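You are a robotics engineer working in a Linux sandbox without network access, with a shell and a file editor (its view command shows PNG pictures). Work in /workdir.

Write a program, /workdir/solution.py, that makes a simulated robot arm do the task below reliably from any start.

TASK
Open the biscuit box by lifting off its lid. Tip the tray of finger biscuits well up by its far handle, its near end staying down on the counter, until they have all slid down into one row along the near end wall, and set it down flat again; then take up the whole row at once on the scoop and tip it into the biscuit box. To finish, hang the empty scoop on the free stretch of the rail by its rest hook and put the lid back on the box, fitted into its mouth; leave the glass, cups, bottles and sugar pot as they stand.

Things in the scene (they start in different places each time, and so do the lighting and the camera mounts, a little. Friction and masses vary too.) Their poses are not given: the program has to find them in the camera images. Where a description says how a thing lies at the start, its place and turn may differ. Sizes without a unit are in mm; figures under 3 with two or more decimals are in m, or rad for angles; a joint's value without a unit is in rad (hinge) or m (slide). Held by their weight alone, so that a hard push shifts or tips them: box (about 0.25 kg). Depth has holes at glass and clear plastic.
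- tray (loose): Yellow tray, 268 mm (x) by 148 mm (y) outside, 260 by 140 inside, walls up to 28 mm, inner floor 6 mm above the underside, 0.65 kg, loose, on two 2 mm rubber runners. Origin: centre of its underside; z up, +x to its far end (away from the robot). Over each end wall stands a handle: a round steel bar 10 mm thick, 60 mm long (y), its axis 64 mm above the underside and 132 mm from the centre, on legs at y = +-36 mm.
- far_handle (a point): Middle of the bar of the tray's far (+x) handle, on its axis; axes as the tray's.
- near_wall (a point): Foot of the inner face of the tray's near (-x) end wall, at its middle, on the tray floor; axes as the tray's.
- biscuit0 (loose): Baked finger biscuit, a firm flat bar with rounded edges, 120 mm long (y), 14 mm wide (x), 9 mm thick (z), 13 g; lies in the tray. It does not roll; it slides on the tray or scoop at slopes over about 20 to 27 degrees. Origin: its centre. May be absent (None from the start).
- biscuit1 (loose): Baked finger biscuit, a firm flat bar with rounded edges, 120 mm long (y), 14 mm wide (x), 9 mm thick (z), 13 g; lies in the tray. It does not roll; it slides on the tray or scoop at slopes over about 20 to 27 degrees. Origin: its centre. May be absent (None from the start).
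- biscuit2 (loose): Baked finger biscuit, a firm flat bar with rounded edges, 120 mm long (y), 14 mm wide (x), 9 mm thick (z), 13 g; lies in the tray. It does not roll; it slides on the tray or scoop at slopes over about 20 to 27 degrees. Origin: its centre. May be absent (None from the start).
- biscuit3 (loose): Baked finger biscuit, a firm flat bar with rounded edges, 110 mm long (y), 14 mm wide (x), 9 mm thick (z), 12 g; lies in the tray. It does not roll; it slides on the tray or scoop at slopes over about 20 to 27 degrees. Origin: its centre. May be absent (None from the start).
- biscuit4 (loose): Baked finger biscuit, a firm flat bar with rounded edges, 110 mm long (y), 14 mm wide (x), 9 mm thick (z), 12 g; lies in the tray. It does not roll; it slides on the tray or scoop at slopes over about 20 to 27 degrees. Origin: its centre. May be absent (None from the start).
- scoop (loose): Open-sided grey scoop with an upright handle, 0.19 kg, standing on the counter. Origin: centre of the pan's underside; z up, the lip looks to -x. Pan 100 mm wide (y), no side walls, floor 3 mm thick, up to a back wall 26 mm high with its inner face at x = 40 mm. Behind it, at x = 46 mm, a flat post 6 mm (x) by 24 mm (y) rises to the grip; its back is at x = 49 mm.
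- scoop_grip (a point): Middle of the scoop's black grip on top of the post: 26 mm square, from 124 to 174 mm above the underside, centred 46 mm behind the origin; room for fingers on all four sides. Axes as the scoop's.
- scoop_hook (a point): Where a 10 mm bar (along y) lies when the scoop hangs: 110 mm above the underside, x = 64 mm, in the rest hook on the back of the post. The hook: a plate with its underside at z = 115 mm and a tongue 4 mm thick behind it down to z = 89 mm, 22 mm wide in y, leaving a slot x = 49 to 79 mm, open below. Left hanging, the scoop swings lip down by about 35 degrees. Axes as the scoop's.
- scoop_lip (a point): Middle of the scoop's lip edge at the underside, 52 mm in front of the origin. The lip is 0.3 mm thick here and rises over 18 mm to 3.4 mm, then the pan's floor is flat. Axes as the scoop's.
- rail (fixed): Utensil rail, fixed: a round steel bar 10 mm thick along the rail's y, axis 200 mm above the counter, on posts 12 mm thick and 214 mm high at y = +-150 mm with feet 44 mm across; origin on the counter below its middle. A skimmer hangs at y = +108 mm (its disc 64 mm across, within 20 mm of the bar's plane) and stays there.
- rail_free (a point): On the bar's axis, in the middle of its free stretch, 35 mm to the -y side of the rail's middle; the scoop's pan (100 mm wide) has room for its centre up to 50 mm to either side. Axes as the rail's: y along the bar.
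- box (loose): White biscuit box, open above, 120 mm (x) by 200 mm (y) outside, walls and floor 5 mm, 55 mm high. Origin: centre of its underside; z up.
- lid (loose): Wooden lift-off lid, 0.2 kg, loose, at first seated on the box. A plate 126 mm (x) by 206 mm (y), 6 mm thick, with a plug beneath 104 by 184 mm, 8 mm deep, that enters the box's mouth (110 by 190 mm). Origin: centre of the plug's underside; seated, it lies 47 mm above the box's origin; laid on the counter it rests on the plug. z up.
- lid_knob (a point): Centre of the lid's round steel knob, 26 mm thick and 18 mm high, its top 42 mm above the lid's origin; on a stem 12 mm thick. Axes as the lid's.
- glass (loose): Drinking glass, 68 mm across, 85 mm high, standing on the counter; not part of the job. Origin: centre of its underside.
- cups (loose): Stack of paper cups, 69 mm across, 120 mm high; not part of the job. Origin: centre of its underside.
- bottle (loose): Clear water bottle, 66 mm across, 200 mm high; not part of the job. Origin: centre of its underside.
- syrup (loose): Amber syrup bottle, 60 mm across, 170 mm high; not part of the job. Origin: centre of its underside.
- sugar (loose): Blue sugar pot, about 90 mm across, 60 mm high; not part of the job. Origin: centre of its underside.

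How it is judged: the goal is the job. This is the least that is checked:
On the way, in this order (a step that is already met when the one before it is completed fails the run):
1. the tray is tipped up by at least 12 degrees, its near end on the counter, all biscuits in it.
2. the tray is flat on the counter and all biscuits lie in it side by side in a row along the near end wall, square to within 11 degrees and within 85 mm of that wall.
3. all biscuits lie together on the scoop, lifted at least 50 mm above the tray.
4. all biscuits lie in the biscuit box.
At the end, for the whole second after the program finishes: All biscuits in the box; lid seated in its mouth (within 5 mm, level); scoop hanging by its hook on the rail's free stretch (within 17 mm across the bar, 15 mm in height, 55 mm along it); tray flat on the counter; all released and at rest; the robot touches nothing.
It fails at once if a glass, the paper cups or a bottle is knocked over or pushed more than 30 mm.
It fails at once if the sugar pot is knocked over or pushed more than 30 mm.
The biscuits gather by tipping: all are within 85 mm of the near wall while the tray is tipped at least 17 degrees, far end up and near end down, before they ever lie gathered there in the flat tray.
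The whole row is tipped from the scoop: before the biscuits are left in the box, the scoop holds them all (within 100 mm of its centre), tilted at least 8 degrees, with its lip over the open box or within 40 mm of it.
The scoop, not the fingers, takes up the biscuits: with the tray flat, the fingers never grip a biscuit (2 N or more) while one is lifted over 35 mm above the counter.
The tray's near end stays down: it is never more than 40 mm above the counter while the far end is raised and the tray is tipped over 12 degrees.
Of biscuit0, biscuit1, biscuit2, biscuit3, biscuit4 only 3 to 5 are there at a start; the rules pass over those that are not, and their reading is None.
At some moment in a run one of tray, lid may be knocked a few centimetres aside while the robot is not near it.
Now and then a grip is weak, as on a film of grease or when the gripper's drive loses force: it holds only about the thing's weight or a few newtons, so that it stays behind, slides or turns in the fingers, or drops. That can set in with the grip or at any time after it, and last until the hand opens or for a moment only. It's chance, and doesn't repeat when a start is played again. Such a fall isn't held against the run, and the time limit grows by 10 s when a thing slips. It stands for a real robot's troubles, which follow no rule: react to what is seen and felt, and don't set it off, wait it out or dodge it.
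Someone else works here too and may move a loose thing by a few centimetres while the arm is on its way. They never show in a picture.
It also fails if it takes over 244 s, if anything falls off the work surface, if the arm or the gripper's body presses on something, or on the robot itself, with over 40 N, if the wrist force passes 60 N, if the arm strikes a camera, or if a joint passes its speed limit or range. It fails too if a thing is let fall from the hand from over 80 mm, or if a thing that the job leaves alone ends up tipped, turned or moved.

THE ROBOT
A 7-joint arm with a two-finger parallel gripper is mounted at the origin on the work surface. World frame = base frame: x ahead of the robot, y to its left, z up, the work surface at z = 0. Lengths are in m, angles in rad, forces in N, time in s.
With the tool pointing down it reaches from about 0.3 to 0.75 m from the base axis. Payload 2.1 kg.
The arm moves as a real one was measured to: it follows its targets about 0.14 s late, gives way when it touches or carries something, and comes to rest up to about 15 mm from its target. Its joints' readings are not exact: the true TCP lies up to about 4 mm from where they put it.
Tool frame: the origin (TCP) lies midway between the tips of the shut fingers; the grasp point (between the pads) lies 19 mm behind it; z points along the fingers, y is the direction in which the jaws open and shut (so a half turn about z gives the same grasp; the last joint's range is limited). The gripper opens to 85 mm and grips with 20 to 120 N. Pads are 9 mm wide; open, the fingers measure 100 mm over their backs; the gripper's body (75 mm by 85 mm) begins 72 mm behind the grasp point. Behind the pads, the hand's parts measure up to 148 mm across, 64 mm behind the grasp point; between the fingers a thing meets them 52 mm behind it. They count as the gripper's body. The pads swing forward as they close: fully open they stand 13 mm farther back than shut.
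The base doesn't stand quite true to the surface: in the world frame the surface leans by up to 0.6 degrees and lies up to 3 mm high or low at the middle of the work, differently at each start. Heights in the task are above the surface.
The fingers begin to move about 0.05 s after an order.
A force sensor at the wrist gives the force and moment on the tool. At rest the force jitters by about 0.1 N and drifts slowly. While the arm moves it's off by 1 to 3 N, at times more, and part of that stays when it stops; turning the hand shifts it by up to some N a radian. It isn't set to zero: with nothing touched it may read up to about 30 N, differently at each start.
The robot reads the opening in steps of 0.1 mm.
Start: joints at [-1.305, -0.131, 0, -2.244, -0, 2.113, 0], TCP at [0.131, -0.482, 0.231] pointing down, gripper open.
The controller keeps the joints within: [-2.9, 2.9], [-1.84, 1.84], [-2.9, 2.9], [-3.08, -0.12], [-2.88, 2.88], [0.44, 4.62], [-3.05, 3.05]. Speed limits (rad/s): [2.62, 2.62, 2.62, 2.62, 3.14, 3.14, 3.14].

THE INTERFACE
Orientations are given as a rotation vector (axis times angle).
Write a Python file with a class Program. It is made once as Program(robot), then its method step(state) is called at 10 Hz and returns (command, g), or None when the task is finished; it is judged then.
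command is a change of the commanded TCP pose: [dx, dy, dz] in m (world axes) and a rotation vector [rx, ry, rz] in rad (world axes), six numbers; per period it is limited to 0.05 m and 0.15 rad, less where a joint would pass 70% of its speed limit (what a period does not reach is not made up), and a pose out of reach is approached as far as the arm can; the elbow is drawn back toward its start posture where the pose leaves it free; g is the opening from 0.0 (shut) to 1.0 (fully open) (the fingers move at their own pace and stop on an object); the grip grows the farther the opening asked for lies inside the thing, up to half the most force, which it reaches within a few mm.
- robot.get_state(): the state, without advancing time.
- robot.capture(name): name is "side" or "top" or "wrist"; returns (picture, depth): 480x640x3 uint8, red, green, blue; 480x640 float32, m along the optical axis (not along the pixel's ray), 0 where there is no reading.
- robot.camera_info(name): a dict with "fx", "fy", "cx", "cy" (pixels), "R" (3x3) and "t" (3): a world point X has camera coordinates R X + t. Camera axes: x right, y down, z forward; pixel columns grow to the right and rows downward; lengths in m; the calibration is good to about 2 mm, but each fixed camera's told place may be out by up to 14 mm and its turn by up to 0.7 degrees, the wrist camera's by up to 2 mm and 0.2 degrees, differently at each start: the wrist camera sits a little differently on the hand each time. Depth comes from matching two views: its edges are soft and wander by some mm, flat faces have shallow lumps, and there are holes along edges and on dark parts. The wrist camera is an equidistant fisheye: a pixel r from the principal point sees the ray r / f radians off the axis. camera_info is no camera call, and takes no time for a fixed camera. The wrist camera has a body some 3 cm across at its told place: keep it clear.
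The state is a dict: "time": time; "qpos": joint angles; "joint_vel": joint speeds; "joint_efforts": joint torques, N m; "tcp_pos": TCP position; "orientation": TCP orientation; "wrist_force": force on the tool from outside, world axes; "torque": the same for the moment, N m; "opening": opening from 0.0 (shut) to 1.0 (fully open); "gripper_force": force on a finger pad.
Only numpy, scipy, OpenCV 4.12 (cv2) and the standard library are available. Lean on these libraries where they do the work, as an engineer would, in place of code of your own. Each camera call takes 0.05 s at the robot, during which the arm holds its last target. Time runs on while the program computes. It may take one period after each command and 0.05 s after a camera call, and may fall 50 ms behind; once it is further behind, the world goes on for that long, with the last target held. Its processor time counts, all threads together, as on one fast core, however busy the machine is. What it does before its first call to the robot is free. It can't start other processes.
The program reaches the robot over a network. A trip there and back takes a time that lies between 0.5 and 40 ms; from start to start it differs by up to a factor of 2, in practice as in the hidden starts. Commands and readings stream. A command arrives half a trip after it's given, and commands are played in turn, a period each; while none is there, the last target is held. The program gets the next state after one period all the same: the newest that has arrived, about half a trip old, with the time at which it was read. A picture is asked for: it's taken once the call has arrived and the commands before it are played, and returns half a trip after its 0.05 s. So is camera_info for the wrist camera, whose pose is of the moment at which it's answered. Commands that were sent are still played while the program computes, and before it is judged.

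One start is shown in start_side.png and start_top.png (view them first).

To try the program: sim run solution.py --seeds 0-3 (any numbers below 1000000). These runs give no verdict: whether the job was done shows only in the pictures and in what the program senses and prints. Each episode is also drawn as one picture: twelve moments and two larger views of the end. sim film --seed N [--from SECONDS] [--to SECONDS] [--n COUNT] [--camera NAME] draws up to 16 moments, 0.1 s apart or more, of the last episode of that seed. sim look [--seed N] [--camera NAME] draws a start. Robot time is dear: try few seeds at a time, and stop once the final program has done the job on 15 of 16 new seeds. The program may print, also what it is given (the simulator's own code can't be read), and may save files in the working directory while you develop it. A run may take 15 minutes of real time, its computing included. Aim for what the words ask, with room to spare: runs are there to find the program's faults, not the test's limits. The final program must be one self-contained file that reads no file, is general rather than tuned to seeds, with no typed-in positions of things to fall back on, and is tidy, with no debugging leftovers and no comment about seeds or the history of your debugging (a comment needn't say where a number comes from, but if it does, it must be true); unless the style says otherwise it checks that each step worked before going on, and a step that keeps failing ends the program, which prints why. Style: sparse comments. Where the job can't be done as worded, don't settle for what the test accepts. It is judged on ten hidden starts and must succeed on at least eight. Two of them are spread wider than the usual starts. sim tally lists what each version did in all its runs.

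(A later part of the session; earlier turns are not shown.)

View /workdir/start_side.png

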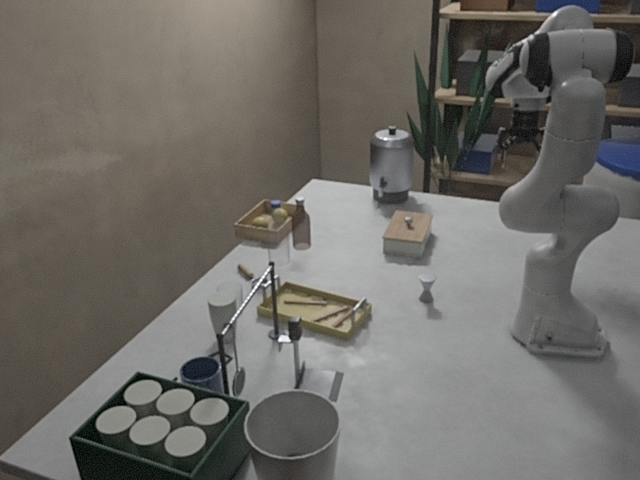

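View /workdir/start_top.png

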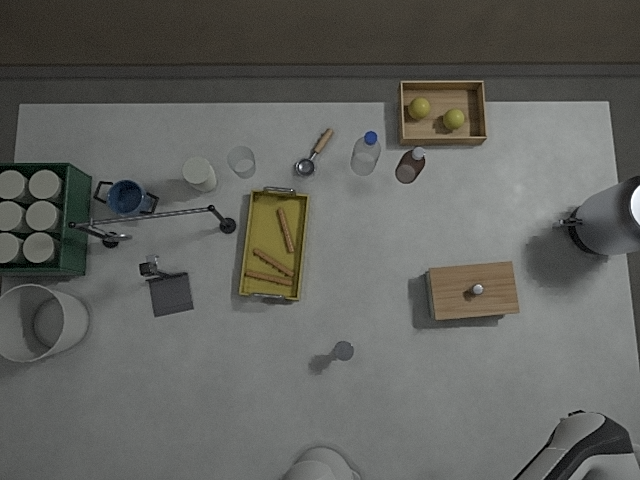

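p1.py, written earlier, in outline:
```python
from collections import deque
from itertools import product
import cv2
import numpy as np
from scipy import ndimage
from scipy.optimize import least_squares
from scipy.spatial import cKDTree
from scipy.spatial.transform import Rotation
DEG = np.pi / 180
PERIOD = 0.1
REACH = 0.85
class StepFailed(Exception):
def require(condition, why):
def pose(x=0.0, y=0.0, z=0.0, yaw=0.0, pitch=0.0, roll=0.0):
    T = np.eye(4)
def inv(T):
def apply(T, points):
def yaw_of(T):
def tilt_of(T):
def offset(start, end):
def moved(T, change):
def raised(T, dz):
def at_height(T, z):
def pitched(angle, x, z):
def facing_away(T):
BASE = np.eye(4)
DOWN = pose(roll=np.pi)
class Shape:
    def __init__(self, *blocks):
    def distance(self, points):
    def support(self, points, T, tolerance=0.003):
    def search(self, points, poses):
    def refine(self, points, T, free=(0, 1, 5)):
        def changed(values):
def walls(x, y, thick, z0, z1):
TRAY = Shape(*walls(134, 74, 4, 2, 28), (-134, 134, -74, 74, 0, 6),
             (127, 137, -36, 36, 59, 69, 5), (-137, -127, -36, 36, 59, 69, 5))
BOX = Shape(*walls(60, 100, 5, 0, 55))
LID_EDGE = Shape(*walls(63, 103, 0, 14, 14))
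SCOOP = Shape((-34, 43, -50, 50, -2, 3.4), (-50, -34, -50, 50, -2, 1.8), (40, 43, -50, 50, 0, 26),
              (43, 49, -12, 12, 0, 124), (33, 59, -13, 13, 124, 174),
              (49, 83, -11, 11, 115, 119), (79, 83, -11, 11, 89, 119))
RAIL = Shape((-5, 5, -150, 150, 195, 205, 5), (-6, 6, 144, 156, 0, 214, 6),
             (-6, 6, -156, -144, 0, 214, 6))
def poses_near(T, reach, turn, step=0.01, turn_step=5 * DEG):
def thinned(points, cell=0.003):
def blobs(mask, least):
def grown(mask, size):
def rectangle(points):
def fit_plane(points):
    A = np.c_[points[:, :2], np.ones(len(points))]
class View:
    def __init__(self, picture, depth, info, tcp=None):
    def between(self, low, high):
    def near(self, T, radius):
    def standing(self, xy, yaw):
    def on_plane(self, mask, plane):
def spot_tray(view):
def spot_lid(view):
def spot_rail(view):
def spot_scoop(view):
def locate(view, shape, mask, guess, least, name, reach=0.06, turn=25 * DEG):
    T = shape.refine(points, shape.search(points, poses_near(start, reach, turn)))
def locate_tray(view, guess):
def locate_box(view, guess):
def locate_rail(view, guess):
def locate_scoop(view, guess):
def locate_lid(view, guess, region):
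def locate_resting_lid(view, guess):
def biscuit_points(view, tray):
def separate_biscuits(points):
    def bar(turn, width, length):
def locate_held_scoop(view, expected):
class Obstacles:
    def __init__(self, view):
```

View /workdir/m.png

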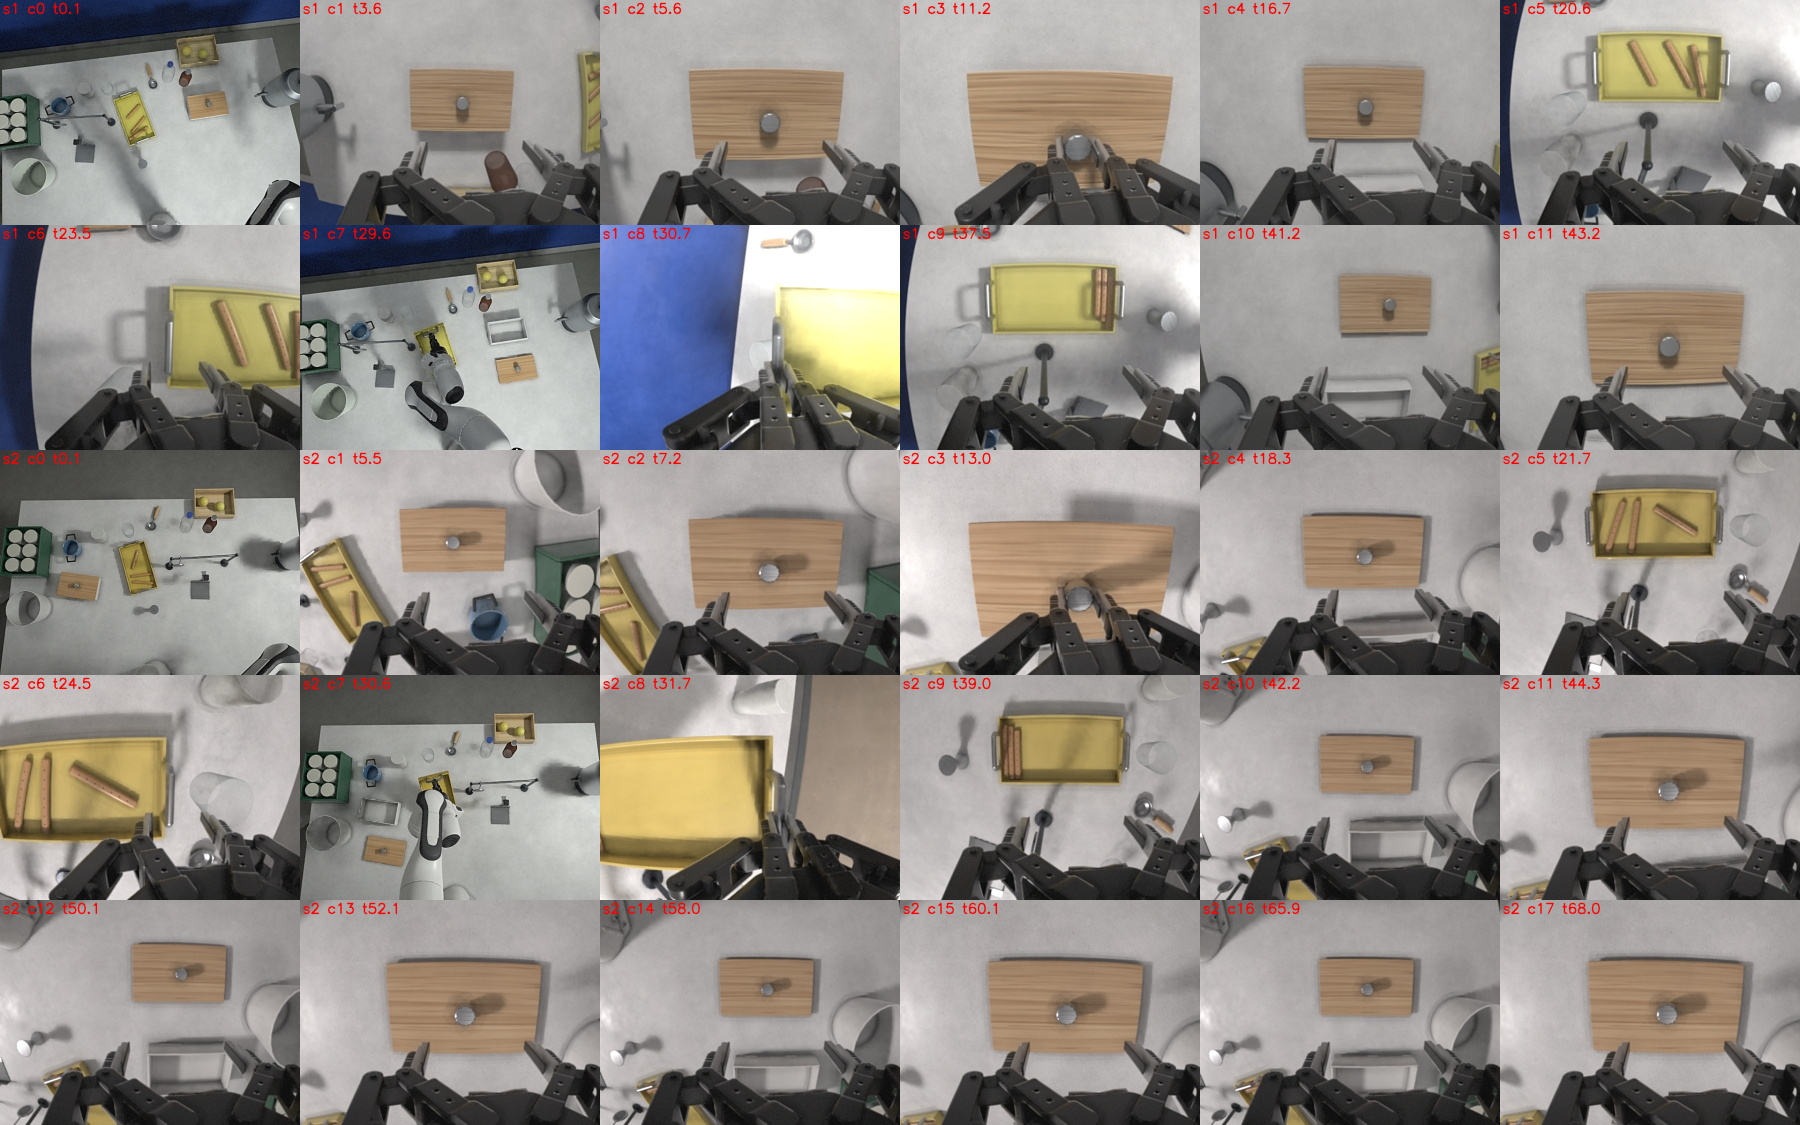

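```bash
cd /workdir; cat > lg.py <<'E'
import pickle,sys
from p1 import *
np.set_printoptions(precision=1,suppress=True,linewidth=220,floatmode='fixed')
L=pickle.load(open(f'd/run_{sys.argv[1]}.pkl','rb'))['log']; a,b=map(float,sys.argv[2:4]); k=int(sys.argv[4]) if len(sys.argv)>4 else 1
K=np.array([1e3]*3+[1/DEG]*3)
for i,(st,T,bias,z,j) in enumerate(L):
  if a<=st['time']<=b and i%k==0:
    P=moved(BASE,np.r_[st['tcp_pos'],st['orientation']]); e=(.4*offset(P,L[i-2][1])+.6*offset(P,L[i-3][1]))*K
    print('%.1f'%st['time'],st['tcp_pos']*1e3,'e',e,'b',(bias*K)[:3],'F',st['wrist_force']-z,'w%.1f g%.0f'%(st['opening']*85,st['gripper_force']),'q',st['qpos'],'v%.1f'%abs(st['joint_vel']).max())
E
python3 lg.py 2 13 17; python3 lg.py 2 18 42 4
```

```text
13.2 [240.8 372.6  78.2] e [-0.8 -2.6  0.8 -0.4  0.0  0.1] b [2.7 7.9 3.4] F [-0.1 -0.1  0.1] w22.9 g62 q [ 0.9 -0.0  0.1 -2.6  0.0  2.6  1.1] v0.0
13.3 [240.7 372.2  76.1] e [-0.7 -2.3  0.5 -0.2 -0.0  0.1] b [2.6 7.6 3.5] F [-0.2  0.3  0.7] w22.9 g62 q [ 0.9 -0.0  0.1 -2.6  0.0  2.6  1.1] v0.1
13.4 [241.5 373.3  69.9] e [-1.7 -3.5 -2.3 -0.2  0.1  0.0] b [2.4 7.2 3.2] F [ 0.3 -0.1  0.4] w22.9 g62 q [ 0.9 -0.0  0.1 -2.6  0.0  2.6  1.1] v0.3
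13.5 [242.0 374.0  58.9] e [-2.6 -4.5 -5.2 -0.2  0.1  0.1] b [1.9 6.3 2.1] F [0.4 0.1 0.1] w22.9 g62 q [ 0.9  0.0  0.1 -2.6  0.0  2.6  1.1] v0.3
13.6 [241.6 373.2  47.0] e [-2.4 -3.8 -4.0  0.1 -0.1  0.1] b [1.2 5.2 1.0] F [-0.2 -0.1 -1.3] w22.9 g62 q [ 0.9  0.1  0.1 -2.6  0.0  2.6  1.1] v0.3
13.7 [240.7 371.8  38.6] e [-1.6 -2.5  0.9  0.4 -0.3  0.2] b [0.7 4.4 1.2] F [ 0.3 -0.2 -1.3] w22.9 g62 q [ 0.9  0.1  0.1 -2.6  0.0  2.7  1.1] v0.2
13.8 [240.3 371.2  35.1] e [-1.2 -1.9  4.4  0.5 -0.4  0.2] b [0.4 3.9 2.6] F [ 0.1 -0.0 -0.8] w22.9 g62 q [ 0.9  0.1  0.1 -2.6  0.0  2.7  1.1] v0.0
13.9 [240.4 371.7  34.9] e [-1.3 -2.4  4.5  0.4 -0.4  0.2] b [-0.0  3.1  3.9] F [-0.0 -0.1 -0.5] w22.9 g62 q [ 0.9  0.1  0.1 -2.6  0.0  2.7  1.1] v0.0
14.0 [240.6 372.4  35.2] e [-1.5 -3.1  4.3  0.3 -0.3  0.1] b [-0.5  2.2  5.2] F [ 0.0  0.1 -0.2] w22.9 g62 q [ 0.9  0.1  0.1 -2.6  0.0  2.7  1.1] v0.0
14.1 [240.8 372.9  35.3] e [-1.7 -3.6  4.2  0.2 -0.2  0.1] b [-1.0  1.1  6.5] F [ 0.1  0.0 -0.2] w22.9 g62 q [ 0.9  0.1  0.1 -2.6  0.0  2.7  1.1] v0.0
14.2 [240.8 373.0  35.2] e [-1.7 -3.7  4.3  0.2 -0.2  0.1] b [-1.5  0.0  7.8] F [ 0.1  0.1 -0.2] w22.9 g62 q [ 0.9  0.1  0.1 -2.6  0.0  2.7  1.1] v0.0
14.3 [240.7 372.6  34.9] e [-1.6 -3.3  4.5  0.2 -0.1  0.1] b [-1.9 -1.0  9.1] F [-0.0  0.1 -0.5] w22.9 g62 q [ 0.9  0.1  0.1 -2.6  0.0  2.7  1.1] v0.0
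14.4 [240.4 371.8  35.1] e [-1.3 -2.5  4.3  0.2 -0.1  0.1] b [-2.3 -1.7 10.4] F [ 0.2 -0.1 -0.5] w22.9 g62 q [ 0.9  0.1  0.1 -2.6  0.0  2.7  1.1] v0.0
14.5 [240.2 371.0  36.0] e [-1.1 -1.7  3.4  0.2 -0.1  0.1] b [-2.6 -2.2 11.4] F [-0.1 -0.0 -0.3] w22.9 g62 q [ 0.9  0.1  0.1 -2.6  0.0  2.7  1.1] v0.1
14.6 [240.0 370.3  37.4] e [-0.8 -1.0  2.1  0.1  0.0  0.1] b [-2.9 -2.5 12.1] F [-0.3  0.2 -0.2] w22.9 g62 q [ 0.9  0.1  0.1 -2.6  0.0  2.7  1.1] v0.1
14.7 [239.8 369.8  38.9] e [-0.6 -0.5  0.6 -0.0  0.1  0.1] b [-3.1 -2.7 12.2] F [ 0.1  0.3 -0.1] w22.9 g62 q [ 0.9  0.1  0.1 -2.6  0.0  2.7  1.1] v0.1
14.8 [239.5 369.3  40.0] e [-0.4 -0.0 -0.6 -0.1  0.2  0.1] b [-3.2 -2.7 12.1] F [-0.2  0.2 -0.1] w22.9 g62 q [ 0.9  0.1  0.1 -2.6  0.0  2.7  1.1] v0.0
14.9 [239.3 369.0  40.7] e [-0.2  0.3 -1.2 -0.1  0.3  0.1] b [-3.3 -2.6 11.7] F [-0.2 -0.0 -0.3] w22.9 g62 q [ 0.9  0.1  0.1 -2.6  0.0  2.7  1.1] v0.0
15.0 [239.2 368.8  40.8] e [-0.1  0.5 -1.4 -0.1  0.3  0.1] b [-3.3 -2.4 11.3] F [-0.2 -0.1 -0.2] w22.9 g62 q [ 0.9  0.1  0.1 -2.6  0.0  2.7  1.1] v0.0
15.1 [239.2 368.7  40.8] e [-0.1  0.6 -1.3 -0.1  0.3  0.1] b [-3.3 -2.3 10.9] F [-0.2  0.2 -0.3] w22.9 g62 q [ 0.9  0.1  0.1 -2.6  0.0  2.7  1.1] v0.0
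15.2 [239.2 368.6  40.7] e [-0.1  0.7 -1.3 -0.1  0.3  0.1] b [-3.4 -2.1 10.5] F [-0.0  0.2 -0.1] w22.9 g62 q [ 0.9  0.1  0.1 -2.6  0.0  2.7  1.1] v0.0
15.3 [239.2 368.6  40.7] e [-0.1  0.7 -1.3 -0.1  0.3  0.1] b [-3.4 -1.8 10.2] F [-0.0  0.0 -0.0] w22.9 g62 q [ 0.9  0.1  0.1 -2.6  0.0  2.7  1.1] v0.0
15.4 [239.2 368.5  40.7] e [-0.1  0.8 -1.2 -0.1  0.3  0.1] b [-3.4 -1.6  9.8] F [0.0 0.2 0.1] w22.9 g62 q [ 0.9  0.1  0.1 -2.6  0.0  2.7  1.1] v0.0
15.5 [239.0 368.1  40.5] e [ 0.1  1.1 -2.0 -0.1  0.3  0.1] b [-3.4 -1.3  9.2] F [-0.1 -0.0  0.4] w22.9 g62 q [ 0.9  0.1  0.1 -2.6  0.0  2.7  1.1] v0.0
15.6 [238.5 367.3  39.9] e [ 0.7  2.0 -3.9  0.0  0.2  0.1] b [-3.2 -0.7  8.1] F [-0.1  0.2  0.4] w22.9 g62 q [ 0.9  0.1  0.1 -2.6  0.0  2.7  1.1] v0.0
15.7 [237.8 366.4  39.2] e [ 1.3  2.9 -5.7  0.1  0.2  0.1] b [-2.9  0.1  6.5] F [0.2 0.2 0.2] w22.9 g62 q [ 0.9  0.1  0.1 -2.6  0.0  2.7  1.1] v0.0
15.8 [237.6 366.0  37.9] e [ 1.5  3.2 -6.9  0.1  0.2  0.1] b [-2.4  1.0  4.6] F [0.1 0.1 0.5] w22.9 g62 q [ 0.9  0.1  0.0 -2.6  0.0  2.7  1.1] v0.1
15.9 [237.6 366.2  35.3] e [ 1.5  3.0 -6.8 -0.0  0.2  0.1] b [-2.0  1.9  2.6] F [-0.0  0.2  0.6] w22.9 g62 q [ 0.9  0.1  0.0 -2.6  0.0  2.7  1.1] v0.1
16.0 [237.6 366.4  31.3] e [ 1.5  2.9 -5.3 -0.1  0.2  0.1] b [-1.6  2.7  1.1] F [ 0.5 -0.2  0.4] w22.9 g62 q [ 0.9  0.1  0.0 -2.6  0.0  2.7  1.1] v0.1
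16.1 [237.4 366.2  26.4] e [ 1.7  3.0 -2.9 -0.0  0.2  0.1] b [-1.1  3.5  0.3] F [0.0 0.1 0.2] w22.9 g62 q [ 0.9  0.1  0.0 -2.6  0.0  2.7  1.1] v0.1
16.2 [237.0 365.8  21.4] e [ 2.1  3.5 -0.4  0.0  0.1  0.1] b [-0.5  4.5  0.2] F [-0.1 -0.2 -0.1] w22.9 g62 q [ 0.9  0.1  0.0 -2.6  0.0  2.7  1.1] v0.1
16.3 [237.6 366.6  19.7] e [ 1.5  2.7 -1.3 -0.1  0.2  0.1] b [-0.5  4.5  0.2] F [-1.4 -2.1 10.1] w22.9 g63 q [ 0.9  0.1  0.0 -2.6  0.0  2.7  1.1] v0.0
16.4 [237.7 366.7  19.5] e [ 1.5  2.6 -3.6 -0.1  0.2  0.1] b [-0.5  4.5  0.2] F [ 0.2 -0.3  2.2] w28.8 g0 q [ 0.9  0.1  0.0 -2.6  0.0  2.7  1.1] v0.0
16.5 [237.9 367.0  19.7] e [ 1.2  2.3 -3.1 -0.1  0.2  0.1] b [-0.5  4.5  0.2] F [ 0.3 -0.3  2.3] w43.8 g0 q [ 0.9  0.1  0.0 -2.6  0.0  2.7  1.1] v0.0
16.6 [238.4 367.7  20.1] e [ 0.8  1.6 -0.3 -0.2  0.2  0.1] b [-0.5  4.5  0.2] F [ 0.3 -0.3  2.6] w58.7 g0 q [ 1.0  0.1  0.0 -2.6  0.0  2.7  1.1] v0.0
16.7 [238.6 368.0  20.3] e [ 0.5  1.3 -0.6 -0.2  0.3  0.1] b [-0.5  4.5  0.2] F [ 0.1 -0.1  2.5] w69.8 g0 q [ 1.0  0.1  0.0 -2.6  0.0  2.7  1.1] v0.0
16.8 [238.7 368.1  20.3] e [ 0.4  1.2 -0.6 -0.2  0.3  0.1] b [-0.4  4.9  0.0] F [ 0.2 -0.2  2.3] w70.0 g0 q [ 1.0  0.1  0.0 -2.6  0.0  2.7  1.1] v0.0
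16.9 [238.8 368.2  20.4] e [ 0.3  1.1 -0.7 -0.2  0.3  0.1] b [-0.3  5.1 -0.1] F [-0.1 -0.5  2.4] w70.0 g0 q [ 1.0  0.1  0.0 -2.6  0.0  2.7  1.1] v0.0
17.0 [239.6 369.5  21.5] e [-0.5 -0.2  0.5 -0.3  0.3  0.1] b [-0.4  5.1 -0.1] F [ 0.1 -0.5  1.8] w70.0 g0 q [ 1.0  0.1  0.0 -2.6  0.0  2.7  1.1] v0.1
18.5 [238.8 368.2 167.3] e [ 0.3  1.1  2.4  0.2 -0.1 -0.0] b [-8.1 -0.9  1.3] F [-0.1  0.2  0.2] w75.9 g0 q [ 1.0 -0.2  0.0 -2.5  0.0  2.3  1.1] v0.0
18.9 [238.4 367.7 210.2] e [ 0.7  1.6  7.5  0.8 -0.5 -0.0] b [-7.7 -0.2  3.2] F [ 0.1  0.9 -0.9] w85.0 g0 q [ 1.0 -0.3  0.0 -2.5  0.0  2.2  1.1] v0.6
19.3 [240.1 366.7 270.8] e [ 0.3  1.4 -0.8 -0.4  0.1 -0.0] b [-7.6  0.2  4.0] F [-1.1  0.1  0.5] w85.0 g0 q [ 1.0 -0.4  0.0 -2.4  0.0  2.0  1.1] v0.1
19.7 [299.6 315.9 269.5] e [-1.6 -2.2  0.5 -0.9 -1.3 -0.3] b [-7.5  0.1  4.0] F [-1.3  1.4 -0.1] w85.0 g0 q [ 0.9 -0.4 -0.1 -2.4  0.0  2.0  1.1] v0.5
20.1 [411.1 190.7 273.4] e [ 7.6  8.9 -3.4 -2.2 -0.8 -0.3] b [-7.5  0.2  3.9] F [0.6 0.1 0.1] w85.0 g0 q [ 0.7 -0.3 -0.2 -2.3 -0.0  2.0  1.2] v0.5
20.5 [520.7  83.5 273.2] e [11.1  9.3 -3.2 -0.8  0.3 -1.3] b [-6.9  0.8  3.7] F [ 0.2 -0.8 -1.1] w85.0 g0 q [ 0.5 -0.1 -0.3 -2.1 -0.0  2.0  1.3] v0.6
20.9 [564.9  51.4 267.8] e [ 7.4  3.1  2.1  0.2 -0.2 -1.5] b [0.4 4.3 4.8] F [ 0.0 -1.3 -0.2] w85.0 g0 q [ 0.4  0.0 -0.3 -1.9  0.0  2.0  1.3] v0.1
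21.3 [571.6  57.1 271.4] e [ 0.7 -2.6 -1.8  0.1  0.0 -0.0] b [3.7 2.3 4.2] F [-0.2 -0.4 -0.1] w85.0 g0 q [ 0.4  0.1 -0.3 -1.9  0.0  2.0  1.4] v0.1
22.1 [572.8  54.8 270.3] e [-0.5 -0.3 -0.7 -0.0 -0.1  0.3] b [3.5 2.4 3.9] F [ 0.2 -0.4 -0.0] w79.1 g0 q [ 0.3  0.1 -0.3 -1.9  0.0  2.0  1.4] v0.0
22.5 [609.2  87.8 261.9] e [ 2.6 -3.1 -4.5 -0.3  0.3  0.1] b [3.6 2.1 3.5] F [-0.5 -0.6  0.6] w45.0 g0 q [ 0.3  0.1 -0.2 -1.9  0.1  2.1  1.4] v0.4
22.9 [668.0 132.7 234.4] e [ 4.5 -1.4  4.2  0.6 -0.7  0.0] b [5.8 1.1 4.2] F [ 0.2  1.0 -0.2] w45.0 g0 q [ 0.3  0.3 -0.2 -1.7  0.1  2.1  1.4] v0.2
23.3 [678.0 129.9 182.6] e [-7.7  1.4 -2.3  0.2 -0.1  0.9] b [5.2 1.1 4.7] F [ 0.5 -0.4 -0.0] w45.0 g0 q [ 0.3  0.4 -0.1 -1.8  0.1  2.3  1.4] v0.6
23.7 [670.2 129.2 112.6] e [-4.7  0.2  4.6  0.3 -0.6  1.2] b [0.5 1.7 7.7] F [-0.4  0.1 -0.4] w45.0 g0 q [ 0.3  0.4 -0.1 -1.8  0.1  2.4  1.4] v0.1
24.1 [670.9 130.5 118.7] e [-5.5 -1.1 -1.5 -0.2  0.1  0.3] b [-6.9  0.6  8.7] F [0.1 0.0 0.3] w45.0 g0 q [ 0.3  0.4 -0.1 -1.8  0.1  2.4  1.4] v0.1
24.5 [664.3 130.9 118.0] e [ 1.1 -1.5 -0.8 -0.5 -0.0 -0.0] b [-7.5 -0.1  7.9] F [ 0.1 -0.0  0.1] w45.0 g0 q [ 0.2  0.4 -0.1 -1.9  0.1  2.4  1.4] v0.0
25.0 [660.8 129.9 108.3] e [ 6.5 -0.9 -7.9 -0.6  0.0  0.1] b [-4.0 -1.4  4.3] F [-0.2  0.5 -0.3] w45.0 g0 q [ 0.2  0.4 -0.1 -1.9  0.1  2.5  1.4] v0.1
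25.4 [662.1 129.7  85.2] e [ 7.3 -0.0 -0.7 -0.4 -0.0  0.0] b [ 2.4 -1.8  0.9] F [-0.1  0.1 -0.2] w45.0 g0 q [ 0.2  0.5 -0.1 -1.9  0.1  2.5  1.4] v0.2
25.8 [668.9 130.4  54.7] e [ 4.4  0.7  1.3  0.0 -0.1 -0.2] b [ 7.9 -1.2  2.0] F [-0.5  0.0 -0.3] w45.0 g0 q [ 0.2  0.5 -0.0 -1.9  0.1  2.5  1.4] v0.2
26.2 [676.4 131.5  48.6] e [-2.0  0.0 -0.6  0.0  0.1 -0.3] b [ 8.2 -0.8  2.3] F [-0.3 -0.2 -0.2] w45.0 g0 q [ 0.2  0.6 -0.0 -1.8  0.1  2.5  1.4] v0.0
26.6 [676.9 131.9  49.1] e [-2.5 -0.3 -1.1 -0.0  0.2 -0.4] b [ 5.1 -1.1  1.0] F [-0.4 -0.3 -0.3] w45.0 g0 q [ 0.2  0.6 -0.0 -1.8  0.1  2.5  1.4] v0.0
27.0 [676.6 131.8  48.3] e [-2.2 -0.3 -0.3 -0.0  0.1 -0.3] b [ 3.6 -1.3  0.4] F [-0.5 -0.3 -0.4] w39.1 g0 q [ 0.2  0.6 -0.0 -1.8  0.1  2.5  1.4] v0.0
27.4 [675.2 131.6  47.7] e [-0.9 -0.0  0.3  0.0 -0.1 -0.3] b [ 3.4 -1.3  0.5] F [-2.4 -0.7  2.9] w6.2 g59 q [ 0.2  0.6 -0.0 -1.8  0.1  2.5  1.4] v0.0
27.8 [675.7 131.6  48.0] e [-2.5 -0.5  6.5  0.2 -0.6 -0.1] b [ 2.5 -1.4  1.7] F [-2.8 -0.4 -2.2] w6.2 g59 q [ 0.2  0.6 -0.0 -1.9  0.1  2.6  1.4] v0.3
28.2 [673.1 127.4  71.3] e [-9.4  0.6 18.0  0.6 -0.3  0.7] b [ 1.1 -1.4  4.9] F [-2.2 -1.0 -4.3] w6.2 g59 q [ 0.2  0.4  0.0 -2.0  0.1  2.8  1.4] v0.6
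28.6 [648.9 124.5 132.1] e [-9.6 -4.2 10.7 -1.3 -0.2  0.8] b [-0.1 -1.6  6.4] F [-0.5 -1.1 -4.5] w6.2 g59 q [ 0.0  0.2  0.2 -2.3  0.3  3.1  1.2] v1.6
29.0 [621.2 111.1 173.1] e [-19.1  -2.1  18.8  -0.0  -4.4   0.5] b [-2.0 -2.2  8.4] F [ 1.6  0.9 -1.5] w6.2 g59 q [-0.4  0.1  0.7 -2.4  1.2  3.2  0.4] v2.2
29.4 [606.6  99.3 191.5] e [-38.0  -0.4  30.1   0.9  -8.7   0.2] b [-13.8  -2.1  18.3] F [ 1.6  1.5 -1.3] w6.2 g59 q [-0.6  0.1  0.9 -2.3  2.0  3.2 -0.4] v1.7
29.8 [585.4  93.5 210.8] e [-28.8   2.0  19.2   1.3  -7.3  -0.1] b [-25.0   0.0  25.0] F [ 0.2  0.2 -2.5] w6.2 g59 q [-0.5 -0.1  0.8 -2.4  2.2  3.0 -0.6] v0.3
30.2 [578.3  94.2 215.3] e [-21.7   1.2  14.6   0.4  -6.6  -0.0] b [-25.0   1.4  25.0] F [ 0.8  1.0 -2.7] w6.2 g59 q [-0.5 -0.1  0.7 -2.4  2.2  3.0 -0.6] v0.1
30.6 [578.4  94.7 215.2] e [-21.7   0.7  14.7  -0.0  -6.6  -0.1] b [-25.0   2.5  25.0] F [ 1.0  0.5 -2.8] w6.2 g59 q [-0.5 -0.1  0.7 -2.4  2.2  3.0 -0.6] v0.0
31.1 [578.2  95.0 215.3] e [-21.6   0.5  14.6  -0.1  -6.6  -0.1] b [-25.0   3.2  25.0] F [ 0.9 -0.0 -3.0] w6.2 g59 q [-0.5 -0.1  0.7 -2.4  2.2  3.0 -0.6] v0.0
31.4 [578.0  95.5 215.3] e [-21.4  -0.1  14.6  -0.1  -6.6  -0.2] b [-25.0   3.4  25.0] F [ 0.9 -0.1 -3.1] w6.2 g59 q [-0.5 -0.1  0.7 -2.4  2.2  3.0 -0.6] v0.0
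31.9 [577.7  95.8 215.3] e [-20.8  -0.3  14.5  -0.1  -6.6  -0.2] b [-25.0   3.1  25.0] F [0.8 0.2 1.3] w6.2 g59 q [-0.5 -0.1  0.7 -2.4  2.2  3.0 -0.6] v0.0
32.3 [579.5  96.6 212.8] e [-10.7   2.4   8.6   0.6  -6.2  -0.0] b [-25.0   3.7  25.0] F [-0.5  0.4 -0.4] w6.2 g59 q [-0.4 -0.1  0.7 -2.4  2.0  3.1 -0.4] v1.2
32.7 [606.9 105.1 187.5] e [-11.1   1.9  10.8  -0.0  -6.3  -0.4] b [-25.0   4.3  25.0] F [-2.1 -0.1 -2.8] w6.2 g59 q [-0.3  0.0  0.6 -2.4  1.2  3.1  0.4] v2.2
33.1 [627.9 111.2 162.5] e [-0.5  5.4 -1.1 -0.8 -3.4  0.1] b [-25.0   5.1  25.0] F [-0.5  0.6 -1.1] w6.1 g59 q [-0.2  0.1  0.4 -2.4  0.4  3.1  1.1] v1.5
33.5 [651.2 119.7 123.5] e [ 1.5  4.7 -6.2 -1.3 -2.7  0.3] b [-24.6   6.1  23.9] F [0.8 0.1 0.8] w6.1 g59 q [-0.0  0.3  0.2 -2.2  0.1  2.8  1.4] v0.6
33.9 [667.8 126.5  81.7] e [-0.8  2.6 -2.4 -1.5 -2.4  0.2] b [-24.7   7.1  22.6] F [ 0.1 -0.0 -0.9] w6.1 g59 q [ 0.1  0.4  0.1 -2.0  0.0  2.6  1.4] v0.4
34.3 [673.7 129.6  58.4] e [-1.5  1.2  0.5 -1.0 -2.2  0.2] b [-25.0   8.6  22.4] F [-0.0 -0.2 -0.8] w6.1 g59 q [ 0.1  0.5  0.1 -1.9  0.0  2.5  1.4] v0.1
34.7 [673.0 131.4  56.8] e [ 0.3 -0.2  0.1  0.0 -2.8  0.0] b [-24.9   9.0  23.5] F [-1.2 -0.1 -0.7] w6.1 g59 q [ 0.1  0.6  0.1 -1.8  0.0  2.5  1.5] v0.3
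35.1 [674.7 132.1  48.9] e [-0.3 -0.6 -0.5  0.1 -2.7 -0.0] b [-24.3   8.6  22.9] F [-0.0  0.5 -0.3] w6.1 g59 q [ 0.1  0.6  0.1 -1.8  0.0  2.5  1.5] v0.1
35.5 [680.0 131.9  52.1] e [-5.6 -0.3 -4.2  0.2 -2.2  0.0] b [-24.3   8.6  22.9] F [-0.6  0.4  4.1] w39.7 g0 q [ 0.1  0.6  0.1 -1.8  0.0  2.5  1.5] v0.0
35.9 [681.7 131.7  53.6] e [-7.5 -0.2 -3.8  0.2 -2.0  0.0] b [-25.0   8.5  19.8] F [-0.4  0.3  3.3] w40.0 g0 q [ 0.1  0.6  0.0 -1.8  0.0  2.5  1.5] v0.0
36.3 [681.3 129.1 103.3] e [-14.7  -0.5   1.6   0.5  -1.7   0.0] b [-25.0   8.2  21.0] F [-0.9  0.5  4.5] w40.0 g0 q [ 0.1  0.5  0.0 -1.8  0.0  2.4  1.5] v0.3
36.7 [677.3 126.5 150.0] e [-12.3   1.4  -0.5   0.7  -1.9   0.0] b [-25.0   8.3  19.7] F [-0.6  0.5  2.7] w85.0 g0 q [ 0.1  0.4  0.0 -1.7  0.0  2.3  1.5] v0.5
37.1 [675.9 124.9 260.7] e [-11.0   3.1  -6.4   0.9  -1.5  -0.1] b [-25.0   9.2  18.2] F [ 0.6 -0.2  6.0] w85.0 g0 q [ 0.1  0.3  0.0 -1.6  0.0  2.0  1.5] v0.3
37.5 [653.7 106.3 265.8] e [-17.5   1.2   4.2   1.1  -2.3   0.9] b [-25.0  10.0  17.1] F [0.6 0.9 3.3] w85.0 g0 q [ 0.1  0.3  0.0 -1.6  0.0  2.0  1.5] v0.4
37.9 [583.3  53.1 271.2] e [-22.4   1.0  -1.2   0.7  -1.8   1.2] b [-25.0  10.5  17.4] F [-1.5 -0.7  5.1] w85.0 g0 q [ 0.1  0.1 -0.0 -1.8  0.0  1.9  1.4] v0.3
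38.3 [571.4  52.4 268.4] e [-13.7  -0.6   1.0   0.3  -2.3   0.2] b [-25.0  10.6  16.4] F [-1.0 -0.1  3.6] w85.0 g0 q [ 0.1  0.1 -0.0 -1.9  0.0  1.9  1.4] v0.0
38.7 [571.0  53.4 268.0] e [-13.3  -1.6   1.4   0.0  -2.4  -0.2] b [-25.0   8.9  18.1] F [-0.6  0.3  4.0] w85.0 g0 q [ 0.1  0.1 -0.0 -1.9  0.0  1.9  1.4] v0.0
39.5 [571.1  52.0 268.0] e [-13.5  -0.2   1.4  -0.0  -2.4  -0.1] b [-25.0   8.8  19.0] F [ 0.1 -0.1  0.1] w85.0 g0 q [ 0.1  0.1 -0.0 -1.9  0.0  1.9  1.4] v0.0
39.9 [566.8  58.0 269.0] e [-15.9   0.5   1.0  -0.1  -2.4  -0.6] b [-25.0   8.7  19.8] F [ 1.0 -1.1 -0.3] w85.0 g0 q [ 0.1  0.1 -0.0 -1.9  0.0  1.9  1.3] v0.2
40.2 [493.0 145.1 272.2] e [-17.9 -11.9  -2.2   0.9  -2.6  -1.0] b [-25.0   8.6  19.7] F [ 1.6  0.2 -0.6] w85.0 g0 q [ 0.2 -0.1  0.1 -2.1  0.0  1.9  1.3] v0.6
40.6 [360.8 270.6 274.8] e [ -7.3 -17.7  -4.8   3.0  -0.7  -0.8] b [-25.0   8.1  19.6] F [ 0.3  1.6 -0.1] w85.0 g0 q [ 0.4 -0.3  0.2 -2.3  0.0  2.0  1.2] v0.6
41.0 [263.7 353.6 273.5] e [-6.4 -6.0 -3.5  3.8  1.8  0.4] b [-25.0   7.2  19.2] F [-1.4  0.8 -0.5] w85.0 g0 q [ 0.6 -0.3  0.3 -2.3  0.1  2.0  1.1] v0.3
41.5 [248.4 365.8 273.5] e [-12.3   2.6  -3.5   3.1   1.8   0.3] b [-25.0   7.6  15.5] F [-0.1  0.4 -0.3] w85.0 g0 q [ 0.7 -0.3  0.3 -2.3  0.1  2.0  1.1] v0.2
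41.9 [249.4 363.8 270.7] e [-13.2   4.6  -0.7   2.6   0.4  -0.2] b [-25.0  13.4  12.6] F [-0.3  0.4 -0.3] w85.0 g0 q [ 0.7 -0.3  0.3 -2.3  0.1  2.0  1.1] v0.1
```

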